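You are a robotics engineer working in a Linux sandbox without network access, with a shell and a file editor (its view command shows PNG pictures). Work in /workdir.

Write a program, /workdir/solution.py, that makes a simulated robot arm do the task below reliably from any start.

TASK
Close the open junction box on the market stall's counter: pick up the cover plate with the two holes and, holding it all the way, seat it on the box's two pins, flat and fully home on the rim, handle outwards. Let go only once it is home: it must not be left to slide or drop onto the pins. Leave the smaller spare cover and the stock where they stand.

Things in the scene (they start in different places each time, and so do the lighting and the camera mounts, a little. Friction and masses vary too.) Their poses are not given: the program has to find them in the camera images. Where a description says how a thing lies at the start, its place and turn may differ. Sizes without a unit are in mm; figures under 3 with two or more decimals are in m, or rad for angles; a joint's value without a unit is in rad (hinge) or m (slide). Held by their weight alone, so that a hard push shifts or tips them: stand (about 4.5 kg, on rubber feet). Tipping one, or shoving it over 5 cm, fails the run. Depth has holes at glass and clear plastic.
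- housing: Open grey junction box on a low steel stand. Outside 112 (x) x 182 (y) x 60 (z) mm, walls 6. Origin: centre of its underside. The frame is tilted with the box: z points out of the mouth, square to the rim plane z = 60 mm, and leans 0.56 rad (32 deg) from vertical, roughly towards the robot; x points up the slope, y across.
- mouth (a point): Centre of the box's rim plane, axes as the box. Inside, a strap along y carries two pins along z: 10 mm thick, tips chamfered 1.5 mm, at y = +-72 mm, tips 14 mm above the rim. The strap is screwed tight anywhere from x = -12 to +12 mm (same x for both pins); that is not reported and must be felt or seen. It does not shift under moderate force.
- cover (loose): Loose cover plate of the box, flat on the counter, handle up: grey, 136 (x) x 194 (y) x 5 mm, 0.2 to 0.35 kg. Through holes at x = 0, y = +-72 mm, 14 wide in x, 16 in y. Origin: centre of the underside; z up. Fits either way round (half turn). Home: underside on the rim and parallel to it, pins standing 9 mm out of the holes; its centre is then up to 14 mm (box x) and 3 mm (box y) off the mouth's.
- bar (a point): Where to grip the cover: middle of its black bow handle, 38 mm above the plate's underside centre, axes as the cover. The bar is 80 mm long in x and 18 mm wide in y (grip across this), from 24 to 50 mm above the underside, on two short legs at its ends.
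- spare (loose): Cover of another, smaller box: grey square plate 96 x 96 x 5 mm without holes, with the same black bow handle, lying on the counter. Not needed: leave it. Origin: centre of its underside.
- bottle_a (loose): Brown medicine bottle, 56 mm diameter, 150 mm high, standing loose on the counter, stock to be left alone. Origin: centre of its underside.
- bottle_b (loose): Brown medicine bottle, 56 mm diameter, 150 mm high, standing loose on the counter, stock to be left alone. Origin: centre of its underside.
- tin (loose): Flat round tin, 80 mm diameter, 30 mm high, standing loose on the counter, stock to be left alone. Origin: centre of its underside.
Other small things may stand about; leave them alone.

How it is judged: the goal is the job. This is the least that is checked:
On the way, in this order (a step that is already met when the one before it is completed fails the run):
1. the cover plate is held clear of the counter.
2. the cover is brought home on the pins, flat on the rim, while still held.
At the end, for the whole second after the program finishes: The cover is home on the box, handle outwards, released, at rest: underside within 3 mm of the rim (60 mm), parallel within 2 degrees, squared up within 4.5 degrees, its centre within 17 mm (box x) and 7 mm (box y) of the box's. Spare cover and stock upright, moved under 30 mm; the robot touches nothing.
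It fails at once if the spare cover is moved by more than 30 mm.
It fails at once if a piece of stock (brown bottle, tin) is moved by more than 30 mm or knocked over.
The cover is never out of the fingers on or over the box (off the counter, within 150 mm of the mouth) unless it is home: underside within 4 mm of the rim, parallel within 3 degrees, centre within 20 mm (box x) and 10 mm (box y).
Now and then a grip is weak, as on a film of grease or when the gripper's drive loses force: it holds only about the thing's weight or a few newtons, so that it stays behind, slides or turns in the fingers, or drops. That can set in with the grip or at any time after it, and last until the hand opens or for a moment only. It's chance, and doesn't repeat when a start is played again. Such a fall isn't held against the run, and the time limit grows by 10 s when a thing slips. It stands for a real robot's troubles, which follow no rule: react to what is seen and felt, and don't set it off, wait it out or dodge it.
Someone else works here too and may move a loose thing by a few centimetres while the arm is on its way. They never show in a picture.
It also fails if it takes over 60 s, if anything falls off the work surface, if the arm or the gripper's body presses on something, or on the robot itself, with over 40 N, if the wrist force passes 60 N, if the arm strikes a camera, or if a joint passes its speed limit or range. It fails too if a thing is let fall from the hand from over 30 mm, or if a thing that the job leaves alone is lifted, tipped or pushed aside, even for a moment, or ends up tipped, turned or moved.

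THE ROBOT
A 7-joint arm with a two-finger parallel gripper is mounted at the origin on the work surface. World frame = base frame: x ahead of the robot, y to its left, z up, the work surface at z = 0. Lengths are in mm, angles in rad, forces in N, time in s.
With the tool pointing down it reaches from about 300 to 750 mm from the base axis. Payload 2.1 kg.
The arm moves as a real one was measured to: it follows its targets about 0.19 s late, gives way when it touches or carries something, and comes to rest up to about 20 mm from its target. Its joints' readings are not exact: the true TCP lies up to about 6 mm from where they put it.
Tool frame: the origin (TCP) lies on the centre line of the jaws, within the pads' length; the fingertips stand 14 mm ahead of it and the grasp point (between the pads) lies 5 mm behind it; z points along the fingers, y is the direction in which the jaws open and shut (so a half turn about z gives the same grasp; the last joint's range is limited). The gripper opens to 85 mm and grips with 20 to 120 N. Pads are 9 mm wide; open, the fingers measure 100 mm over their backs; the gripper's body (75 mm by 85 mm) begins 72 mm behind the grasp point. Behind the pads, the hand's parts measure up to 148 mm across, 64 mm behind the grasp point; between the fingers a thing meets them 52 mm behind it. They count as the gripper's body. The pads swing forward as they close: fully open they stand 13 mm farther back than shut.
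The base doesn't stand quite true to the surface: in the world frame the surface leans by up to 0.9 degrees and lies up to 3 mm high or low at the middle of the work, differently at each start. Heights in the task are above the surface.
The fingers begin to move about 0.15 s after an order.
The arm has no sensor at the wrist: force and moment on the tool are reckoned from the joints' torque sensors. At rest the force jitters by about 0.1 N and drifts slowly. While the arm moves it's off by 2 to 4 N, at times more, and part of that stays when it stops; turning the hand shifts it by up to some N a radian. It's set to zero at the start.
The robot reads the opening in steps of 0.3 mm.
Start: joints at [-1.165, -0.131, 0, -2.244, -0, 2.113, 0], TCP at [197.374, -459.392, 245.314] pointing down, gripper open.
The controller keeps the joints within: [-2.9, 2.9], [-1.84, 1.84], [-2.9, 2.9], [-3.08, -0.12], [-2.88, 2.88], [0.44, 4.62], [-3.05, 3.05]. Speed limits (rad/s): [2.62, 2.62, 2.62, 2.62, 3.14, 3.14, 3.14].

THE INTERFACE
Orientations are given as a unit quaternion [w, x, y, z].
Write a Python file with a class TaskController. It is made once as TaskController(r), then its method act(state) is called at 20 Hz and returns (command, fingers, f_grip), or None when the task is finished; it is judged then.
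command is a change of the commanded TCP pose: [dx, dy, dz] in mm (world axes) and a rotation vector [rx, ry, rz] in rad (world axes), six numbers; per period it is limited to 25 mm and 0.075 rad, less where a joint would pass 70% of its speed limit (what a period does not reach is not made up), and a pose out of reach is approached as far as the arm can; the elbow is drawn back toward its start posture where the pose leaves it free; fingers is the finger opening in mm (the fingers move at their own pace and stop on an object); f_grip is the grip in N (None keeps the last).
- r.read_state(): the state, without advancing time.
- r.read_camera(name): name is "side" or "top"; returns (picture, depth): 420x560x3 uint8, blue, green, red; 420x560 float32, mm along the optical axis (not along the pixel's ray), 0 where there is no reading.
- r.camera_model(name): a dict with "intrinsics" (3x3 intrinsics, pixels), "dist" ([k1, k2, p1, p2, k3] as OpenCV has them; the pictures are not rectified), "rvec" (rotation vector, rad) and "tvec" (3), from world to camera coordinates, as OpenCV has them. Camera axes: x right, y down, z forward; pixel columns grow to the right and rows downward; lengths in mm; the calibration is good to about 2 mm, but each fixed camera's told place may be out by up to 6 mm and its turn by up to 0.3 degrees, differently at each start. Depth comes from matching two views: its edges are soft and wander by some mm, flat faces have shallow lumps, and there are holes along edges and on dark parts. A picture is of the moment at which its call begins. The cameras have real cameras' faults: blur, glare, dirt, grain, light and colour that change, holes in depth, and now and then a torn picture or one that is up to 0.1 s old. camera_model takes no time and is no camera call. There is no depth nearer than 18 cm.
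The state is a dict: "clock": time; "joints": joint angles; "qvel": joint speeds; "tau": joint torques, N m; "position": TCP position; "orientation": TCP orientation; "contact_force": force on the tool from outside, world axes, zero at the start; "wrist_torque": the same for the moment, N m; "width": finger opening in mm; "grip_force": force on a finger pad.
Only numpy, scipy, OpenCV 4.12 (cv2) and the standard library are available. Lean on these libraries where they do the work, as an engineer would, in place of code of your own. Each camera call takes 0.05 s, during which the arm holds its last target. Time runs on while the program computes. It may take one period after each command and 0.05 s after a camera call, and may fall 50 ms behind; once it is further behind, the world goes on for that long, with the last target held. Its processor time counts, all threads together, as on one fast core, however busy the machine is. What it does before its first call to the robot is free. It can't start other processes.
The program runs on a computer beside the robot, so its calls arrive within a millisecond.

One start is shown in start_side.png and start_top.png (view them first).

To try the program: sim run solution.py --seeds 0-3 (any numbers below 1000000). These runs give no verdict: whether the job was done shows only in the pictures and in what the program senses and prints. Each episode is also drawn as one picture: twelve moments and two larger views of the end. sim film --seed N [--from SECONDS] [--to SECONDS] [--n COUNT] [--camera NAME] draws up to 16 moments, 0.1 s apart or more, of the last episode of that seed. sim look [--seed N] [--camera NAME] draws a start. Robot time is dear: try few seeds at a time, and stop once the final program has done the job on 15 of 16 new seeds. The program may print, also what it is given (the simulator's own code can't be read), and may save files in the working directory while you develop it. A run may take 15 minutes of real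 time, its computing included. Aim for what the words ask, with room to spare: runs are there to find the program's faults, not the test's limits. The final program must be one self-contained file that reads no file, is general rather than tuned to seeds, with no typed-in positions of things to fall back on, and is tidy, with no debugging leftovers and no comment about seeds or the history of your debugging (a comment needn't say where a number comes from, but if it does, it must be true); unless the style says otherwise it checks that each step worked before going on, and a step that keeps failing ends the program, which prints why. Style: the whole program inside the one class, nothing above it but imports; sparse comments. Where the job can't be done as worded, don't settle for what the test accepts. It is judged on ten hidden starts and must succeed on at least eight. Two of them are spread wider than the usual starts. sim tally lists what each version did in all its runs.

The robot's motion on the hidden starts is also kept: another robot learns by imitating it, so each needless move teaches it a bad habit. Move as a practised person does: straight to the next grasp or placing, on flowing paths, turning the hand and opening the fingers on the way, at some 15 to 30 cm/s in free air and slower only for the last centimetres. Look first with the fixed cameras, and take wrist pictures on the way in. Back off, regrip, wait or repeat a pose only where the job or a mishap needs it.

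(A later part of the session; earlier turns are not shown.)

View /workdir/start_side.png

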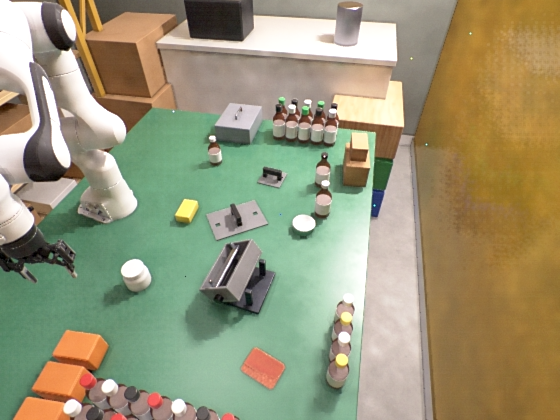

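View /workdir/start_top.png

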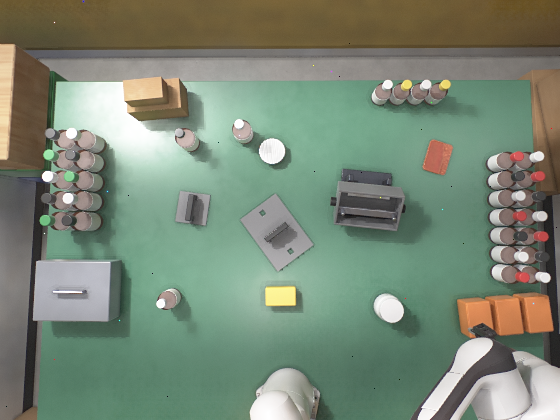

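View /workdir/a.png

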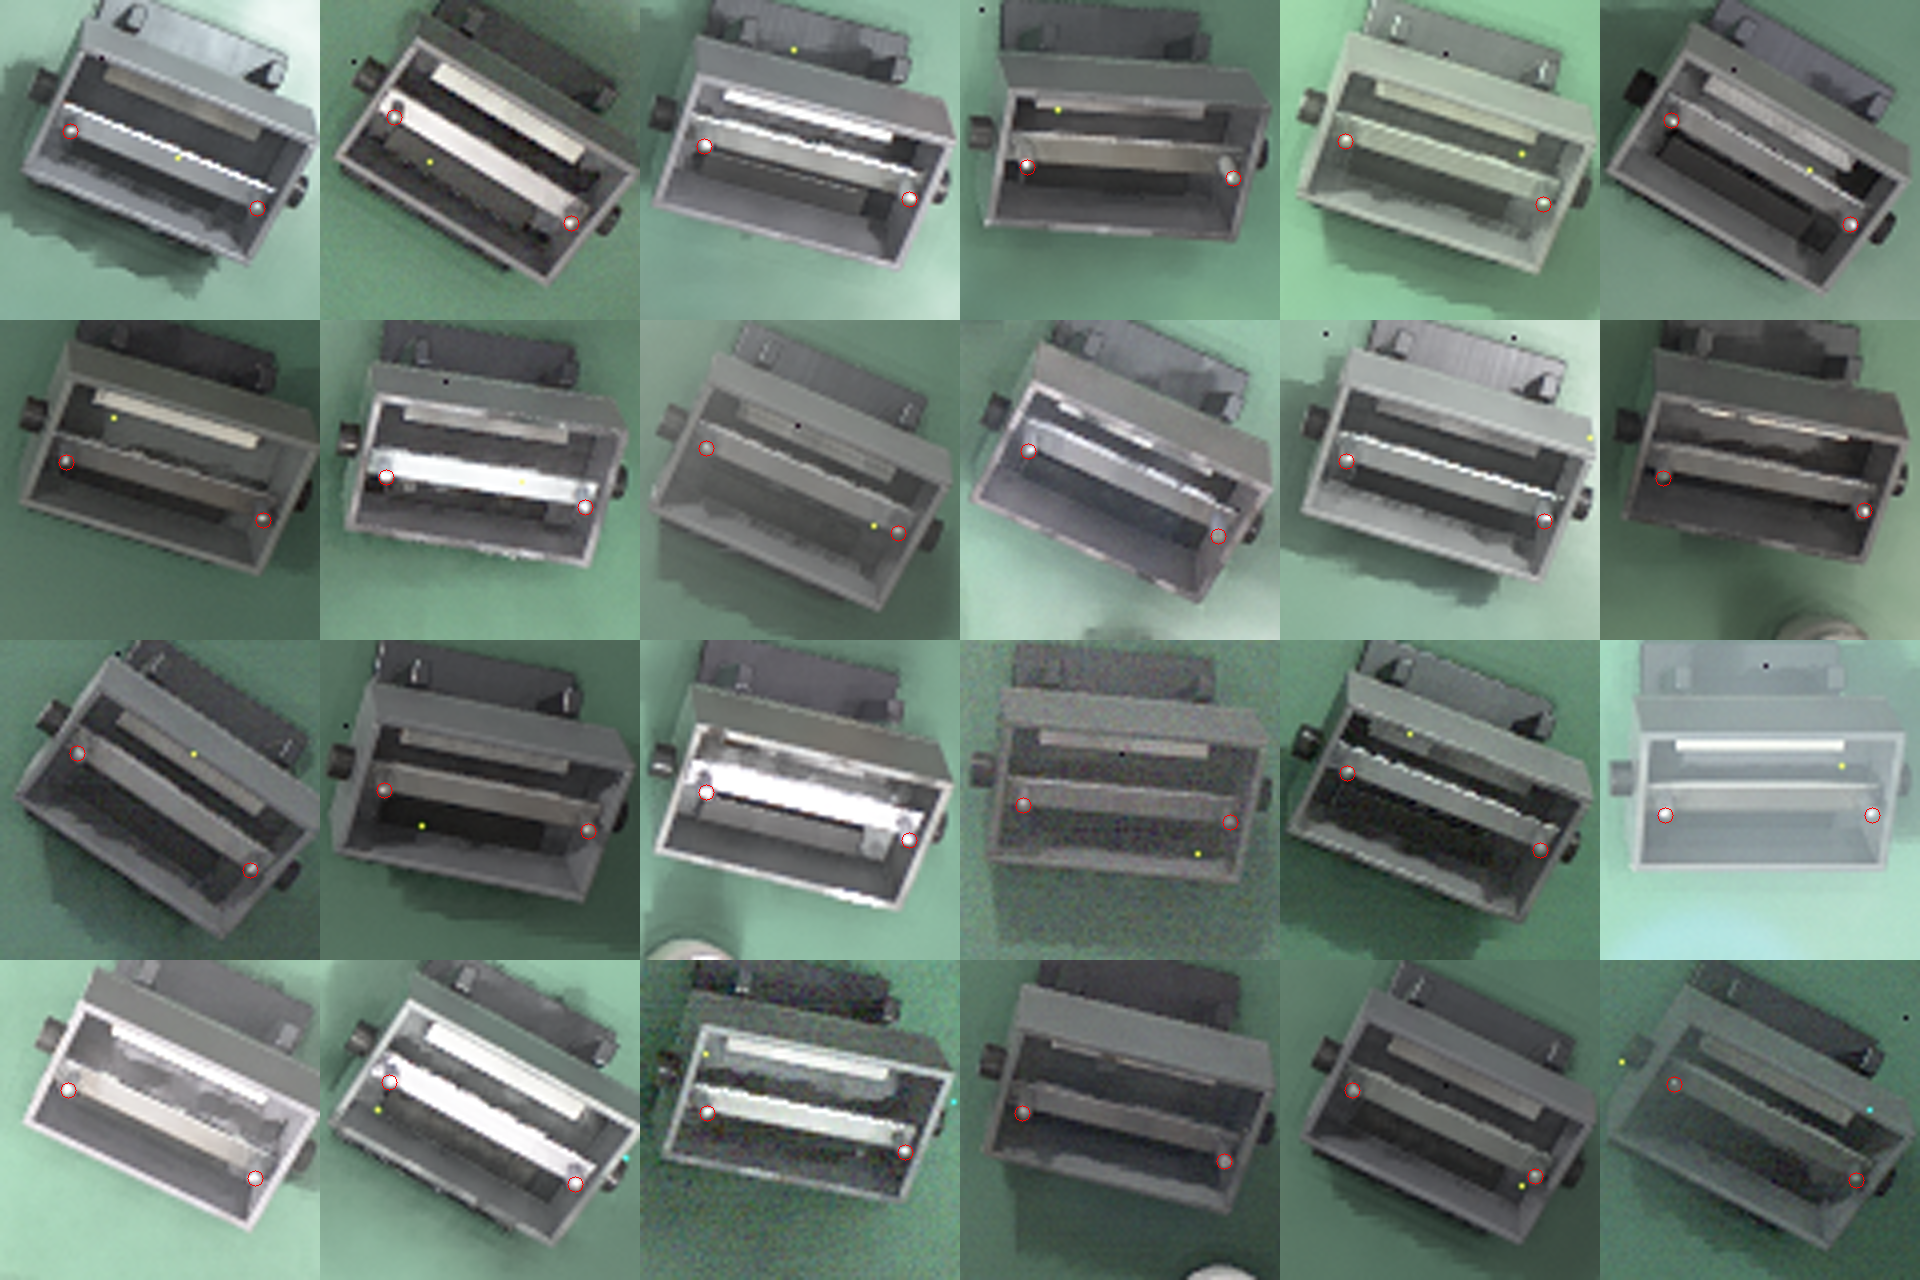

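```bash
cd /workdir && wc solution.py && sed -n 1,400p solution.py
```

```bash
cd /workdir && sed -n '401,$p' solution.py; awk 'length>120{print FILENAME": "FNR": "length}' solution.py
```

```text
  768  4599 38945 solution.py
from itertools import product
from types import SimpleNamespace

import cv2
import numpy as np
from scipy.spatial.transform import Rotation


class TaskController:
    """Picks up the cover and seats it on the junction box's pins.

    Poses are (position, rotation) pairs in the counter's frame as the cameras see it. Motion is
    planned for the cover; `grip` is its pose in the tool frame, measured while it is carried.
    """

    class Mishap(Exception):
        """A step went wrong in a way that a new grasp may mend."""

    class Failure(Exception):
        """The job cannot go on."""

    UP = np.array([0.0, 0.0, 1.0])
    MID_REACH = np.array([525.0, 0.0, 0.0])
    MAP_CORNER, MAP_SHAPE, CELL = np.array([100.0, -700.0]), (200, 350), 4.0
    BOX_TILT, STRAP_Z, PIN_TIP, HOVER = 0.56, -10.0, 14.0, 21.0
    HAND = np.array([[0, y, 14] for y in (-42, 0, 42)]
                    + [[x, y, -69] for x in (-20, 20) for y in (-74, 74)]
                    + [[x, y, z] for x in (-38, 38) for y in (-35, 35) for z in (-77, -130)], float)
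    OPEN, SQUEEZE = 70.0, 100.0
    PERIOD, LAG = 0.05, 0.24
    SPEED, SEATING_SPEED, ACCELERATION, TURN_RATE = 260.0, 32.0, 550.0, 0.9

    def __init__(self, r):
        cv2.setNumThreads(1)
        self.r = r
        self.job = self.run()
        self.lean = Rotation.identity()
        self.fingers, self.holding = 85.0, False
        self.grip = self.grip_seen = self.nominal = self.slanted_grip(0)
        self.commanded_at = np.inf

    def act(self, state):
        self.sense(state)
        try:
            return next(self.job, None)
        except self.Failure as failure:
            print("Stopped:", failure)
            return None

    # The job

    def run(self):
        self.survey()
        for _ in range(5):
            try:
                yield from self.reach()
                yield from self.grasp()
                yield from self.carry()
                yield from self.seat()
                yield from self.release()
                print("The cover is home.")
                return
            except self.Mishap as mishap:
                print(f"{self.state['clock']:.1f} s: {mishap}")
                yield from self.recover()
        raise self.Failure("five grasps in a row went wrong")

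    def survey(self):
        top, side = self.calibrate()
        cover = self.spot_cover(top) or self.spot_cover(side)
        if cover is None:
            raise self.Failure("the cover is not in view")
        # Each camera is out by some mm: split the difference between them.
        other = self.spot_cover(side, cover, 30)
        half = (other[0] - cover[0]) * [0.5, 0.5, 0] if other else 0
        top.cam.eye += half
        side.cam.eye -= half
        self.cover = self.free_spot = (cover[0] + half, cover[1])
        self.heights = self.height_map(top)
        self.seat_pose = self.find_box(top)
        footprint = self.cells(self.cover[1].apply(self.grid((-55, 55), (-55, 55), 0)) + self.cover[0])
        cv2.fillConvexPoly(self.heights, footprint[[0, 1, 3, 2], ::-1].astype(np.int32), 0)
        self.obstacles = cv2.dilate(self.heights, cv2.getStructuringElement(cv2.MORPH_ELLIPSE, (13, 13)))
        self.sense(self.r.read_state())
        self.command = self.parked = self.tool
        self.relax()

    def reach(self):
        """Bring the open hand to the bar, following the cover if it is moved meanwhile."""
        self.fingers = self.OPEN
        checks, leave = [300, 190, 115, 70], self.aim[0][2] < 150
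        for _ in range(6):
            self.cover = self.handier(self.cover)
            self.choose_grip()
            unloaded, cameras = self.force, []
            for left in self.travel(self.cover, leave, 20):
                if checks and left < checks[0]:
                    checks = [d for d in checks if d < left]
                    cameras = ["top", "side"] if left > 200 else ["side", "top"]
                yield self.servo(looking=bool(cameras))
                if left < 60 and (self.force - unloaded) @ self.cover[1].apply(self.UP) > 18:
                    raise self.Mishap("the fingers met something on the way to the bar")
                seen = cameras and self.spot_cover(self.look(cameras.pop(0)), self.cover, 90)
                if seen:
                    shift, turn = self.offset(self.cover, self.handier(seen, self.cover[1]))
                    if np.linalg.norm(shift) > 7 or np.linalg.norm(turn) > 0.1:
                        self.cover, leave = seen, False
                        break
                    cameras = []
            else:
                return
        raise self.Failure("the cover keeps moving")

    def handier(self, cover, near=None):
        """The cover's pose or its half turn, whichever needs less turning of the wrist."""
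        def effort(rot):
            if near is not None:
                return (near.inv() * rot).magnitude()
            heading = rot.apply([1, 0, 0])[:2] @ cover[0][:2] / np.linalg.norm(cover[0][:2])
            return sum((end[1].inv() * rot).magnitude() for end in (self.aim, self.seat_pose)) + 9 * (heading < -0.8)

        return cover[0], min((cover[1], cover[1] * Rotation.from_rotvec(np.pi * self.UP)), key=effort)

    def slanted_grip(self, slant):
        """The cover's pose in the tool frame when the hand leans towards the cover's +x on the bar."""
        rot = Rotation.from_euler("YX", [slant, np.pi]).inv()
        return -rot.apply(38 * self.UP) - 5 * self.UP, rot

    def choose_grip(self):
        """Grip at a slant, as far as reach and room allow: square to a near box, the arm would be
        folded onto itself and close to a singular posture."""
        wanted = np.interp(np.linalg.norm(self.seat_pose[0][:2]), [430, 560, 660], [0.42, 0.25, 0.14])
        for slant in wanted * np.linspace(1, 0, 6):
            grip = self.slanted_grip(slant)
            pos, rot = self.tool_pose(self.cover, grip)
            hand = rot.apply(self.HAND[3:]) + pos
            if self.stretch(pos, rot) < 700 and (hand[:, 2] > self.obstacles[tuple(self.cells(hand).T)]).all():
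                break
        self.aim = self.compose(self.tool_pose(self.aim, self.grip), grip)
        self.grip = self.grip_seen = self.nominal = grip

    def stretch(self, pos, rot):
        """Distance from the arm's shoulder to its wrist."""
        axis = rot.apply(self.UP)
        span = pos - 284 * axis - 333 * self.UP
        along = span @ axis
        return np.hypot(along, np.linalg.norm(span - along * axis) - 88)

    def grasp(self):
        if self.cover[0][2] < 1:
            self.free_spot = self.cover
        for _ in range(20):
            if (abs(self.offset(self.cover, self.held())[0]) < [6, 6, 10]).all():
                break
            yield self.servo()
        for _ in range(3):
            self.fingers = 0.0
            for _ in range(20):
                yield self.servo(trimmed=self.state["width"] > 35)
                if self.state["width"] < 10:
                    raise self.Mishap("the fingers missed the bar")
                if self.state["grip_force"] > 0.6 * self.SQUEEZE and self.state["width"] < 22:
                    self.holding, self.suspect, self.weak_time = True, False, 0.0
                    self.sightings, self.misses = [], 0
                    return
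            if self.state["width"] >= 22:
                raise self.Mishap("the fingers are not square on the bar")
            yield from self.open_hand()
        raise self.Mishap("the fingers do not grip")

    def carry(self):
        """Lift the cover and bring it over the pins, measuring on the way how it sits in the hand."""
        due = self.state["clock"] + 0.7
        for left in self.travel(self.over_pins([0, 0, self.HOVER]), True, 38, self.SEATING_SPEED):
            looking = self.state["clock"] >= due
            yield self.servo(looking=looking)
            self.check_squeeze()
            if looking:
                self.measure_grip(near=left < 220)
                due = self.state["clock"] + (0.62 if left > 330 else 0.22)

    def seat(self):
        """Lower the cover onto the pins and press it home; after a miss, lift it, look and try nearby."""
        for nudge in ((0, 0), (0, 0), (3.5, 0), (-3.5, 0), (0, 5), (0, -5), (7, 0), (-7, 0)):
            yield from self.line_up(np.r_[nudge, self.HOVER])
            unloaded = self.force
            for effort in (10, 20):
                if not (yield from self.lower(unloaded, effort)):
                    break
                if self.is_home():
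                    return
            self.sightings = []
        raise self.Mishap("the cover did not go home")

    def over_pins(self, shift):
        return self.compose(self.seat_pose, (shift, Rotation.identity()))

    def line_up(self, hover):
        goal = self.over_pins(hover)
        for tick in range(70):
            shift, turn = self.offset(goal, self.held())
            known = len(self.sightings) >= 3 and all(
                np.linalg.norm(self.offset(self.grip, grip)[0][:2]) < slack
                for grip, slack in ((self.grip_seen, 0.7), (self.sightings[-1], 2)))
            if known and (abs(shift) < [2.0, 2.5, 12]).all() and shift[2] > -3 and (abs(turn) < [0.02, 0.025, 0.012]).all():
                return
            self.aim = self.towards(self.aim, goal, 0.35)
            yield self.servo()
            self.check_squeeze()
            if tick % 3 == 2:
                self.measure_grip(near=True)
        if not self.sightings or np.linalg.norm(shift[:2]) > 4:
            raise self.Mishap("the cover could not be lined up with the pins")

    def lower(self, unloaded, effort):
        """Go down until the cover stalls or is pressed with `effort` N; tells if the pins have entered."""
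        heights, normal = [], self.seat_pose[1].apply(self.UP)
        while True:
            height = self.offset(self.seat_pose, self.held())[0][2]
            heights.append(height)
            entered = height < self.PIN_TIP - 5
            still = np.count_nonzero(np.array(heights) < height + 0.5)
            pressed = (self.force - unloaded) @ normal > (effort if entered else 6)
            weak = self.state["grip_force"] < 0.5 * self.SQUEEZE and height > self.PIN_TIP
            if still > (4 if pressed else 16) or weak or height < -15:
                return entered
            aim = self.offset(self.seat_pose, self.aim)[0]
            if not pressed and height - aim[2] < effort + 12:
                aim[2] -= self.SEATING_SPEED * self.dt
            self.aim = self.over_pins(aim)
            yield self.servo(trimmed=not entered, free_axis=normal)

    def is_home(self):
        """Look whether the cover lies flat on the rim; if so, that is where the pins are."""
        shift = np.r_[self.offset(self.seat_pose, self.held())[0][:2], 5] if self.holding else np.zeros(3)
        for attempt in range(4):
            seen = self.fit_cover(self.look("top" if attempt < 3 else "side"), self.over_pins(shift))
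            if seen:
                place, turn = self.offset(self.seat_pose, seen)
                if (abs(place) < [12, 10, 4.5]).all() and np.linalg.norm(turn[:2]) < 0.045:
                    self.seat_pose = self.over_pins(place * [1, 1, 0])
                    return True
        return False

    def release(self):
        yield from self.let_go()
        yield from self.withdraw(75)
        if not self.is_home():
            raise self.Mishap("the cover did not stay home")

    def let_go(self):
        """Take the load off the arm's spring, so that the hand stays put as it opens."""
        self.holding = False
        self.relax()
        for _ in range(4):
            yield self.servo(trimmed=False, stride=5)
        yield from self.open_hand()
        self.grip = self.grip_seen = self.nominal
        self.relax()

    def open_hand(self):
        self.fingers = self.OPEN
        for _ in range(30):
            yield self.servo(trimmed=False, stride=5)
            if self.state["width"] > 45:
                return
        raise self.Failure("the fingers did not open")

    def withdraw(self, distance):
        pos, rot = self.aim
        for _ in self.follow(np.linspace(pos, pos + rot.apply(self.UP * distance), 20), rot):
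            yield self.servo()
        for _ in range(3):
            yield self.servo()

    # Mishaps

    def recover(self):
        """Free the hand, then find the cover wherever it has come to lie."""
        if self.holding and self.state["width"] > 11:
            try:
                yield from self.put_down()
            except self.Mishap as mishap:
                print(f"{self.state['clock']:.1f} s: {mishap}")
        yield from self.let_go()
        yield from self.withdraw(np.clip(170 - self.aim[0][2], 10, 90))
        for backed_off in (False, False, True, True):
            if backed_off:
                for _ in self.travel(self.compose(self.parked, self.grip), True, 0):
                    yield self.servo()
            for name in ("top", "side"):
                self.cover = self.spot_cover(self.look(name, 2), anywhere=True)
                if self.cover:
                    return
            for _ in range(6):
                yield self.servo()
        raise self.Failure("the cover does not lie where it can be seen and gripped")

    def put_down(self):
        """Return the cover to the place it came from."""
        pos, rot = self.handier(self.free_spot, self.aim[1])
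        self.aim, self.speed, due = self.held(), 0.0, 0.0
        for left in self.travel((pos + 10 * self.UP, rot), self.aim[0][2] > 60, 30):
            looking = self.state["clock"] >= due
            yield self.servo(looking=looking)
            if looking:
                self.grip_seen = self.sight_grip("side") or self.grip_seen
                due = self.state["clock"] + 0.42
        for _ in range(40):
            if self.held()[0][2] - self.aim[0][2] > 18:
                break
            self.aim = (self.aim[0] - 40 * self.dt * self.UP, rot)
            yield self.servo(free_axis=self.UP)

    def check_squeeze(self):
        if self.state["grip_force"] > 0.5 * self.SQUEEZE:
            self.weak_time = 0.0
            return
        self.weak_time, self.sightings = self.weak_time + self.dt, []
        if self.weak_time > 0.5:
            raise self.Mishap("the grip has lost its force")

    def sight_grip(self, camera):
        view = self.look(camera)
        seen = (self.fit_cover(view, self.compose(view.tool, self.grip))
                or self.fit_swung(view, self.compose(view.tool, self.nominal)))
        return seen and (self.offset(view.tool, seen)[0], view.tool[1].inv() * seen[1])

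    def measure_grip(self, near):
        """Watch for the cover shifting in the hand. Near the box, use the camera that found the
        pins and steer by what it sees, so that its calibration error and the arm's both cancel."""
        camera = "top" if near and self.misses < 5 else "side"
        grip = self.sight_grip(camera)
        if camera == "top":
            self.misses = 0 if grip else self.misses + 1
        if grip is None:
            return
        shift, turn = self.offset(self.nominal, grip)
        slipped = np.linalg.norm(turn[:2]) > 0.17 or shift[2] < -18 or abs(shift[0]) > 30
        if slipped and self.suspect:
            self.grip_seen = grip
            raise self.Mishap("the cover has shifted in the fingers")
        self.suspect = slipped
        if near and not slipped:
            self.sightings = self.sightings[-4:] + [grip]
            if len(self.sightings) >= 2:
                shift, turn = np.median([self.offset(self.nominal, grip) for grip in self.sightings], 0)
                self.grip_seen = self.compose(self.nominal, (shift, Rotation.from_rotvec(turn)))

    # Arm

    @staticmethod
    def compose(a, b):
        return a[0] + a[1].apply(b[0]), a[1] * b[1]

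    @staticmethod
    def offset(frame, pose):
        """Shift and turn of a pose from a frame, in that frame's axes."""
        back = frame[1].inv()
        return back.apply(pose[0] - frame[0]), (back * pose[1]).as_rotvec()

    @staticmethod
    def tool_pose(cover, grip):
        rot = cover[1] * grip[1].inv()
        return cover[0] - rot.apply(grip[0]), rot

    def towards(self, pose, goal, share):
        shift, turn = self.offset(pose, goal)
        return self.compose(pose, (share * shift, Rotation.from_rotvec(share * turn)))

    def relax(self):
        """Aim at where the hand now is, with no trim."""
        self.aim, self.target, self.expected, self.speed = self.held(), self.tool, [self.tool] * 3, 0.0
        self.trim = self.integral = self.error = np.zeros(6)

    def held(self):
        return self.compose(self.tool, self.grip)

    def sense(self, state):
        self.state, level = state, self.lean.inv()
        self.tool = (level.apply(state["position"] - self.MID_REACH) + self.MID_REACH,
                     level * Rotation.from_quat(np.roll(state["orientation"], -1)))
        self.force = level.apply(state["contact_force"])
        self.dt = self.PERIOD * (1 + (state["clock"] - self.commanded_at > 1.5 * self.PERIOD))

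    def servo(self, trimmed=True, free_axis=np.zeros(3), looking=False, stride=24.0):
        """One command towards `aim`. An integrating trim takes out the arm's sag and friction."""
        if self.holding and self.state["width"] < 10:
            raise self.Mishap("the cover has slipped out of the fingers")
        if np.linalg.norm(self.force) > 48:
            raise self.Failure("the hand is pressing too hard on something")
        self.grip = self.towards(self.grip, self.grip_seen, 6 * self.dt)
        pos, rot = self.tool_pose(self.aim, self.grip)

        # The arm follows late, so it is compared with a smoothed copy of its target.
        ticks = round(self.dt / self.PERIOD)
        for tick in range(1, ticks + 1):
            lead = self.towards(self.target, (pos, rot), tick / ticks)
            for i, stage in enumerate(self.expected):
                lead = self.expected[i] = self.towards(stage, lead, self.PERIOD / (self.PERIOD + self.LAG / 3))
```

```text
        error = np.r_[lead[0] - self.tool[0], (lead[1] * self.tool[1].inv()).as_rotvec()]
        error[:3] -= free_axis * (free_axis @ error[:3])
        if trimmed:
            gain, limit = np.interp(self.speed, [70, 250], [4.2, 2.2]), np.repeat([35, 0.1], 3)
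            self.integral = np.clip(self.integral + gain * self.dt * error, -limit, limit)
            self.trim = self.integral + 0.3 * error + 0.06 * (error - self.error) / self.dt
        # A target is held for two periods when a picture follows it: set it half a period ahead.
        ahead = self.towards(self.target, (pos, rot), 1 + 0.5 * looking / ticks)
        self.error, self.target, (pos, rot) = error, (pos, rot), ahead

        move = pos + self.trim[:3] - self.command[0]
        turn = (Rotation.from_rotvec(self.trim[3:]) * rot * self.command[1].inv()).as_rotvec()
        move *= stride / max(np.linalg.norm(move), stride)
        turn *= 0.065 / max(np.linalg.norm(turn), 0.065)
        self.command = (self.command[0] + move, Rotation.from_rotvec(turn) * self.command[1])
        self.commanded_at = self.state["clock"]
        return np.r_[self.lean.apply(move), self.lean.apply(turn)], self.fingers, self.SQUEEZE

    def travel(self, goal, leave, slow, arrival=0):
        """Follow the shortest of a family of arched paths that clears what stands on the counter."""
        start, end = self.aim[0], goal[0]
        out, back = self.aim[1].apply(self.UP), goal[1].apply(self.UP)
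        if self.holding:
            body = self.grid(np.linspace(-68, 68, 5), np.linspace(-97, 97, 7), 0)
        else:
            body = self.grip[1].inv().apply(self.HAND - self.grip[0])
        straight = slow + 15
        room = np.inf if leave else max((start - end) @ back - straight, 5)
        turn = (self.aim[1].inv() * goal[1]).as_rotvec()

        def cost(path):
            steps = np.diff(path, axis=0)
            turns = self.aim[1] * Rotation.from_rotvec(np.outer(self.turn_share(path, 25 * leave, straight), turn))
            pts = body @ turns.as_matrix().transpose(0, 2, 1) + path[:, None]
            below = self.obstacles[tuple(np.moveaxis(self.cells(pts), -1, 0))]
            depth = np.maximum(below + 28 - pts[..., 2], 0).max(1)
            return np.linalg.norm(steps, axis=1).sum() + depth[1:] @ np.linalg.norm(steps[:, :2], axis=1)

        rises = (60, 100, 150, 210) if leave else (0,)
        paths = [self.arch(start, out * rise, end, back * (straight + min(drop, room)), back * straight, sweep)
                 for rise, drop, sweep in product(rises, (45, 80, 125, 180), (70, 170))]
        return self.follow(min(paths, key=cost), goal[1], 25 * leave, straight, slow, arrival)

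    def arch(self, start, rise, end, drop, straight, sweep):
        """Up, across and down again, with rounded corners, keeping well out from the arm's base."""
        a, b = start + rise, end + drop
        way = b - a
        inset = way * min(0.5, sweep / max(np.linalg.norm(way), 1e-6))
        middle = (a + b) / 2
        radius = min(np.linalg.norm(a[:2]), np.linalg.norm(b[:2]), 500 if self.holding else 400)
        bulge = middle * [1, 1, 0] * max(radius / np.linalg.norm(middle[:2]) - 1, 0)
        u = np.linspace(0, 1, 14)[1:, None]

        def curve(p, q, r):
            return (1 - u) ** 2 * p + 2 * u * (1 - u) * q + u ** 2 * r

        path = np.vstack([start, curve(start, start + 0.12 * rise, start + 0.25 * rise)[3::3],
                          curve(start + 0.25 * rise, a, a + inset), curve(a + inset, middle, b - inset),
                          curve(b - inset, b, end + straight), end + straight * (1 - u)])
        across = np.clip((path - a)[:, :2] @ way[:2] / max(way[:2] @ way[:2], 1e-6), 0, 1)
        return path + np.outer(4 * across * (1 - across), bulge)

    @staticmethod
    def run_length(path):
        return np.r_[0, np.cumsum(np.linalg.norm(np.diff(path, axis=0), axis=1) + 1e-6)]

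    def turn_share(self, path, after, before):
        run = self.run_length(path)
        u = np.clip((run - after) / max(run[-1] - after - before, 1e-3), 0, 1)
        return u * u * (3 - 2 * u)

    def follow(self, path, rot, after=0, before=0, slow=0, arrival=0):
        """Move `aim` along a path, gently over its last `slow` mm; yields the length left."""
        coarse = self.run_length(path)
        run = np.linspace(0, coarse[-1], int(coarse[-1] / 7) + 8)
        path = np.stack([np.interp(run, coarse, column) for column in path.T], 1)
        start, step = self.aim[1], run[1]
        turn, share = (start.inv() * rot).as_rotvec(), self.turn_share(path, after, before)
        turning = np.gradient(share, step) * np.linalg.norm(turn)
        bend = np.linalg.norm(np.gradient(np.gradient(path, step, axis=0), step, axis=0), axis=1)
        speed = np.minimum(self.TURN_RATE / (turning + 1e-9), np.sqrt(1.6 * self.ACCELERATION / (bend + 1e-9)))
        speed = np.clip(speed, 15, self.SPEED)
        speed = np.minimum(speed, np.interp(run[-1] - run, [0, slow + 1, slow + 2], [40, 75, self.SPEED]))
        speed[0], speed[-1] = min(self.speed, speed[0]), arrival
        for i in range(1, len(run)):
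            speed[i] = min(speed[i], np.sqrt(speed[i - 1] ** 2 + 2 * self.ACCELERATION * step))
        for i in range(len(run) - 2, -1, -1):
            speed[i] = min(speed[i], np.sqrt(speed[i + 1] ** 2 + 1.4 * self.ACCELERATION * step))
        times = np.r_[0, np.cumsum(2 * step / (speed[1:] + speed[:-1]))]
        table, elapsed = np.c_[path, share, speed, run[-1] - run], 0
        while elapsed < times[-1]:
            elapsed += self.dt
            *pos, turned, self.speed, left = (np.interp(elapsed, times, column) for column in table.T)
            self.aim = (np.array(pos), start * Rotation.from_rotvec(turned * turn))
            yield left

    # Cameras

    def calibrate(self):
        """Level both cameras on the counter, whose frame is used from here on."""
        self.cams, leans, views = {}, [], {}
        for name in ("top", "side"):
            model = self.r.camera_model(name)
            pixels = np.mgrid[:560, :420].T.reshape(-1, 1, 2).astype(np.float32)
            rays = cv2.undistortPoints(pixels, model["intrinsics"], model["dist"]).reshape(420, 560, 2)
            rot = cv2.Rodrigues(model["rvec"])[0].T
            cam = self.cams[name] = SimpleNamespace(
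                K=model["intrinsics"], dist=model["dist"], rot=rot, eye=-rot @ model["tvec"],
                rays=np.dstack([rays, np.ones((420, 560), np.float32)]))
            views[name] = self.look(name, 3 if name == "top" else 1)
            pts = self.cloud(views[name], np.s_[::4, ::4]).reshape(-1, 3) - self.MID_REACH
            pts = pts[(abs(pts) < [330, 550, 35]).all(1)]
            design = np.c_[pts[:, :2], np.ones(len(pts))]
            plane = np.array([0, 0, np.median(pts[:, 2])])
            for band in (15, 7, 4, 4):
                keep = abs(design @ plane - pts[:, 2]) < band
                plane = np.linalg.lstsq(design[keep], pts[keep, 2], rcond=None)[0]
            leans.append([plane[1], -plane[0], 0])
            level = Rotation.from_rotvec(leans[-1]).as_matrix().T
            cam.rot = level @ cam.rot
            cam.eye = level @ (cam.eye - self.MID_REACH - [0, 0, plane[2]]) + self.MID_REACH
        self.lean = Rotation.from_rotvec(np.mean(leans, 0))
        return views["top"], views["side"]

    def look(self, name, frames=1):
        tool = self.tool
        shots = [self.r.read_camera(name) for _ in range(frames)]
        self.sense(self.r.read_state())
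        image = sum(s[0].astype(np.float32) for s in shots) / frames
        with np.errstate(invalid="ignore"):
            depth = sum(s[1] for s in shots) / sum((s[1] > 0).astype(np.float32) for s in shots)
        return SimpleNamespace(cam=self.cams[name], image=image, depth=depth, tool=tool)

    @staticmethod
    def cloud(view, window=np.s_[:, :]):
        cam = view.cam
        return (cam.rays[window] * view.depth[window][..., None]) @ cam.rot.T + cam.eye

    @staticmethod
    def project(cam, pts):
        local = ((pts.reshape(-1, 3) - cam.eye) @ cam.rot).astype(np.float32)
        x, y = local[:, 0] / local[:, 2], local[:, 1] / local[:, 2]
        k1, k2, p1, p2, k3 = map(float, cam.dist)
        r2 = x * x + y * y
        radial = 1 + r2 * (k1 + r2 * (k2 + r2 * k3))
        u = x * radial + 2 * p1 * x * y + p2 * (r2 + 2 * x * x)
        v = y * radial + 2 * p2 * x * y + p1 * (r2 + 2 * y * y)
        pixels = np.stack([u * cam.K[0, 0] + cam.K[0, 2], v * cam.K[1, 1] + cam.K[1, 2]], -1)
        return pixels.astype(np.float32), local[:, 2]

    def colours(self, view, pts):
        pixels = self.project(view.cam, pts)[0].reshape(len(pts), -1, 2)
        return cv2.remap(view.image, pixels, None, cv2.INTER_CUBIC).reshape(pts.shape)

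    def gaps(self, view, pts):
        """How far the seen surface lies behind each point along its ray; nan without depth."""
        pixels, depth = self.project(view.cam, pts)
        seen = cv2.remap(view.depth, pixels[None], None, cv2.INTER_NEAREST, borderValue=np.nan)
        return (seen[0] - depth).reshape(pts.shape[:-1])

    def cells(self, pts):
        cells = np.rint((pts[..., :2] - self.MAP_CORNER) / self.CELL).astype(int)
        return np.clip(cells, 0, np.array(self.MAP_SHAPE) - 1)

    def height_map(self, view):
        pts = self.cloud(view)
        arm = cv2.dilate((pts[..., 2] > 220).astype(np.uint8), np.ones((9, 9)))
        pts = pts[(pts[..., 2] > 10) & (arm == 0)]
        heights = np.zeros(self.MAP_SHAPE)
        np.maximum.at(heights, tuple(self.cells(pts).T), pts[:, 2])
        return cv2.morphologyEx(heights.astype(np.float32), cv2.MORPH_CLOSE, np.ones((3, 3)))

    # Model fitting

    @staticmethod
    def grid(xs, ys, z):
        return np.array([[x, y, z] for x in xs for y in ys], float)

    @staticmethod
    def outline(half_x, half_y, z, count):
        """Points along the four sides of a rectangle, and their outward normals."""
        along = np.linspace(-0.9, 0.9, count)[:, None]
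        normals = np.array([[1, 0, 0], [-1, 0, 0], [0, 1, 0], [0, -1, 0]], float)
        pts = [(n + along * n[[1, 0, 2]]) * [half_x, half_y, 0] + [0, 0, z] for n in normals]
        return np.vstack(pts), np.repeat(normals, count, 0)

    @staticmethod
    def refine(score, pos, rot, steps, frame=np.eye(3), scan=False):
        """Coarse-to-fine search over shift and turn in a frame's x-y plane, after a wide `scan` if asked."""
        grids = [3 * np.mgrid[-12:13, -4:5, 0:1]] * scan + [step * np.mgrid[-2:3, -2:3, -2:3] for step in steps]
        for grid in grids:
            offsets = grid.reshape(3, -1).T
            shifts = pos + offsets[:, :2] @ frame[:, :2].T
            turns = Rotation.from_rotvec(np.outer(offsets[:, 2] / 90, frame[:, 2])) * rot
            axes = turns.as_matrix().transpose(0, 2, 1)
            scores = score(lambda pts: pts @ axes + shifts[:, None])
            best = np.argmax(scores)
            pos, rot = shifts[best], turns[best]
        return pos, rot, scores[best]

    def match_box(self):
        """Rough pose of the mouth, from the box's shape in the height map."""
        sin, cos = np.sin(self.BOX_TILT), np.cos(self.BOX_TILT)
        heights = cv2.GaussianBlur(self.heights, (0, 0), 1)[::2, ::2]
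        u, v = np.mgrid[-30:31, -30:31] * self.CELL
        level, matches = 98, []
        for yaw in np.radians(np.arange(-100, 100, 7)):
            x, y = u * np.cos(yaw) + v * np.sin(yaw), v * np.cos(yaw) - u * np.sin(yaw)
            body = (abs(y) < 91) & (x > -56 * cos) & (x < 56 * cos + 60 * sin)
            hollow = (abs(y) < 85) & (abs(x) < 50 * cos) & (abs(x) > 10)
            shape = body * (level + np.minimum(x * sin / cos, (56 - x * cos) / sin)) - 45.0 * hollow
            mask = cv2.dilate(body.astype(np.float32), np.ones((7, 7)))[::2, ::2]
            shape = cv2.GaussianBlur(shape, (0, 0), 1.4)[::2, ::2] * mask
            misfit = cv2.filter2D(heights ** 2, -1, mask) - 2 * cv2.filter2D(heights, -1, shape)
            least, _, cell, _ = cv2.minMaxLoc(misfit / np.sum(shape ** 2) + 1)
            matches.append((least, yaw, cell[::-1]))
        misfit, yaw, cell = min(matches)
        if misfit > 0.3:
            raise self.Failure("the open box is not in view")
        pos = np.r_[self.MAP_CORNER + 2 * self.CELL * np.array(cell), level]
        return pos, Rotation.from_euler("ZY", [yaw, -self.BOX_TILT])

    def find_box(self, view):
        """The point of the rim plane midway between the pins, and the box's axes."""
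        rim, out = self.outline(53, 88, 0, 24)
        band = np.vstack([rim - 5.5 * out, rim, rim + 5.5 * out])

        def ridge(place):
            grey = self.colours(view, place(band)).mean(-1).reshape(-1, 3, 12, 8).mean(-1)
            return np.arcsinh((2 * grey[:, 1] - grey[:, 0] - grey[:, 2]) / 20).mean(1)

        pos, rot, _ = self.refine(ridge, *self.match_box(), (4, 2, 1, 0.4))
        xs = np.arange(-30, 30, 0.25)

        def section(ys, z):
            return (rot.apply(self.grid(xs, ys, z)) + pos).reshape(len(xs), -1, 3)

        # Depth gives the strap's rough place and the box's height.
        strap = section(np.linspace(-55, 55, 40), self.STRAP_Z)
        gaps = np.nanmedian(self.gaps(view, strap), 1)
        on_strap = xs[(gaps < 12) & (abs(xs) < 26)]
        if len(on_strap) < 30:
            raise self.Failure("the strap in the box cannot be made out")
        rough = on_strap.mean()
        shift = (pos - view.cam.eye) / np.linalg.norm(pos - view.cam.eye) * np.nanmedian(gaps[abs(xs - rough) < 5])
        # Its lower edge and the bright pin tips give its exact place.
        grey = self.colours(view, strap).mean((1, 2))
        edge = np.roll(grey, -8) - np.roll(grey, 8)
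        by_edge = xs[np.argmax(edge * (abs(xs - rough + 10) < 6))] + 10
        tips = self.colours(view, section([-73.5, -72, -70.5, 70.5, 72, 73.5], 14)).mean((1, 2))
        spot = 2 * tips - np.roll(tips, 24) - np.roll(tips, -24)
        by_tips = xs[np.argmax(spot * (abs(xs - rough) < 6))]
        offset = np.clip(np.median([rough, by_edge, by_tips]), -12, 12)
        return pos + shift + rot.apply([offset, 0, 0]), rot

    def handles(self, view, window):
        """Rough poses of the plates under all that looks like a bow handle."""
        pts = self.cloud(view, window)
        z = pts[..., 2].astype(np.float32)
        relief = z - cv2.morphologyEx(np.nan_to_num(z, nan=1e3), cv2.MORPH_OPEN, np.ones((15, 15)))
        tall = (relief > 30) & (z > 30) & (z < 210)
        _, labels, stats, _ = cv2.connectedComponentsWithStats(tall.astype(np.uint8))
        for i in np.flatnonzero((stats[:, 4] > 30) & (stats[:, 4] < 500)):
            left, top, width, height = stats[i, :4]
            patch = np.s_[max(top - 25, 0):top + height + 25, max(left - 25, 0):left + width + 25]
            bar = pts[patch][labels[patch] == i]
            centre = np.median(bar, 0)
            around = pts[patch][(relief[patch] < 12) & (np.linalg.norm(pts[patch] - centre, axis=-1) < 78)]
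            if len(around) < 150:
                continue
            normal = np.linalg.eigh(np.cov(around.T))[1][:, 0]
            normal, base = normal * np.sign(normal[2]), around.mean(0)
            if np.percentile(around[:, 2], 80) < 10:
                normal, base = self.UP, 5 * self.UP
            rise = (bar - base) @ normal
            foot = (bar - np.outer(rise + 5, normal))[rise > 0.7 * np.median(rise)]
            if normal[2] < 0.6 or not 29 < np.median(rise) < 54:
                continue
            spread, axes = np.linalg.eigh(np.cov(foot.T))
            if spread[1] < 13 ** 2 and 15 ** 2 < spread[2] < 30 ** 2:
                yield foot.mean(0), Rotation.from_matrix(np.c_[axes[:, 2], np.cross(normal, axes[:, 2]), normal])

    def spot_cover(self, view, near=None, reach=np.inf, anywhere=False):
        """Pose of the cover lying on the counter, or `anywhere` on other things; None if not seen."""
        window, guesses = np.s_[:, :], []
        if near:
            u, v = self.project(view.cam, near[0])[0][0].astype(int)
            window, guesses = np.s_[max(v - 70, 0):v + 70, max(u - 70, 0):u + 70], [near]
        best, most = None, 1.25
        for pos, rot in guesses + list(self.handles(view, window)):
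            if not 230 < np.linalg.norm(pos[:2]) < 830 or (near and np.linalg.norm(pos - near[0]) > reach):
                continue
            if abs(pos[2]) < 0.1:
                *pose, evidence = self.fit_plate(view, pos, rot, (4, 1.8, 0.7))
                if evidence < 0.9:
                    pose = pos, rot
                if not (near and pos is near[0]):
                    evidence += 0.2 * np.clip(self.plate_step(view, *pose), 0, 5)
            elif (anywhere or near) and pos[2] + 20 > self.heights[tuple(self.cells(pos))]:
                pose = self.fit_cover(view, (pos, rot))
                evidence = 2 if pose else 0
            else:
                continue
            if evidence > most:
                best, most = tuple(pose), evidence
        return best

    def fit_cover(self, view, pose):
        """The cover's full pose from a guess that is up to 35 mm out along the bar; None if it is not there."""
        for bands, steps, scan in (((14, 7, 4), (2.5,), True), ((5, 4), (1.1, 0.4), False)):
            *pose, share = self.fit_face(view, *pose, bands)
            if share < 0.15:
                return None
            *pose, contrast = self.fit_plate(view, *pose, steps, scan)
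        return tuple(pose) if contrast > 0.9 else None

    def fit_swung(self, view, nominal):
        """Look for the cover swung about the line between the pads."""
        pad = self.UP * 38
        swings = Rotation.from_rotvec(np.outer(np.arange(-0.75, 0.8, 0.25), [0, 1, 0]))
        poses = [self.compose(nominal, (pad - swing.apply(pad + self.UP * 5), swing)) for swing in swings]
        fits = [self.fit_face(view, *pose, (12, 6, 4)) for pose in poses]
        return self.fit_cover(view, max(fits, key=lambda fit: fit[2])[:2])

    def fit_plate(self, view, pos, rot, steps, scan=False):
        """Fit the cover's outline and holes where nothing hides them; also gives their mean contrast."""
        edge, out = self.outline(68, 97, 5, 30)
        hole, into = self.outline(7, 8, 5, 3)
        pts = np.vstack([edge, hole + [0, 72, 0], hole - [0, 72, 0]])
        out = np.vstack([out, into, into])
        # Where the plate's side shows, its top or its bottom may make the edge: take the middle.
        facing = np.r_[out[:120], -out[120:]] @ rot.inv().apply(view.cam.eye - pos) > 0
        pts[facing, 2] = 3
        margins = np.vstack([pts - 6 * out, pts + 6 * out])
        clear = ~(self.gaps(view, rot.apply(margins) + pos) < -25).reshape(2, 24, 6).any((0, 2))
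        weights = clear * np.repeat([1, 3], [20, 4])
        pairs = np.vstack([pts - 2.8 * out, pts + 2.8 * out])

        def contrast(place):
            sides = self.colours(view, place(pairs)).reshape(-1, 2, 24, 6, 3)
            step = np.einsum("mcpk->mck", sides[:, 0] - sides[:, 1]) / 6
            step -= 0.5 * step.mean(-1, keepdims=True)
            return np.arcsinh(np.linalg.norm(step, axis=-1) / 10) @ weights / max(weights.sum(), 12)

        return self.refine(contrast, pos, rot, steps, rot.as_matrix(), scan)

    def fit_face(self, view, pos, rot, bands):
        """Lay the cover's pose onto the depth seen on its face; also gives the share of the face found."""
        face = self.grid(np.linspace(-58, 58, 30), np.r_[-88:-17:3, 19:89:3], 5)
        world = rot.apply(face) + pos
        depth = self.project(view.cam, world)[1]
        seen = face + rot.inv().apply(world - view.cam.eye) * (self.gaps(view, world) / depth)[:, None]
        seen = seen[np.isfinite(seen[:, 2])] - [0, 0, 5]
        design, plane = np.c_[seen[:, :2], np.ones(len(seen))], np.zeros(3)
        for band in bands:
            keep = abs(design @ plane - seen[:, 2]) < band
            a = design[keep]
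            plane = np.linalg.solve(a.T @ a + np.diag([3e3, 3e3, 1]), a.T @ seen[keep, 2])
        tilt = Rotation.from_rotvec([plane[1], -plane[0], 0])
        return pos + rot.apply([0, 0, plane[2]]), rot * tilt, keep.sum() / len(face)

    def plate_step(self, view, pos, rot):
        """Height of the cover's two ends over the counter round them: 5 for the cover, 0 for the spare."""
        ends = self.grid(np.linspace(-60, 60, 30), np.r_[-90:-57:4, 58:91:4], 0)
        around = np.vstack([self.outline(68 + d, 97 + d, 0, 40)[0] for d in (9, 13, 17, 21)])
        gaps = [self.gaps(view, rot.apply(pts) + pos) for pts in (around, ends)]
        outer, inner = (g[abs(g + 2) < 12] for g in gaps)
        return outer.mean() - inner.mean() if min(len(outer), len(inner)) > 100 else 0
solution.py: 205: 124
```

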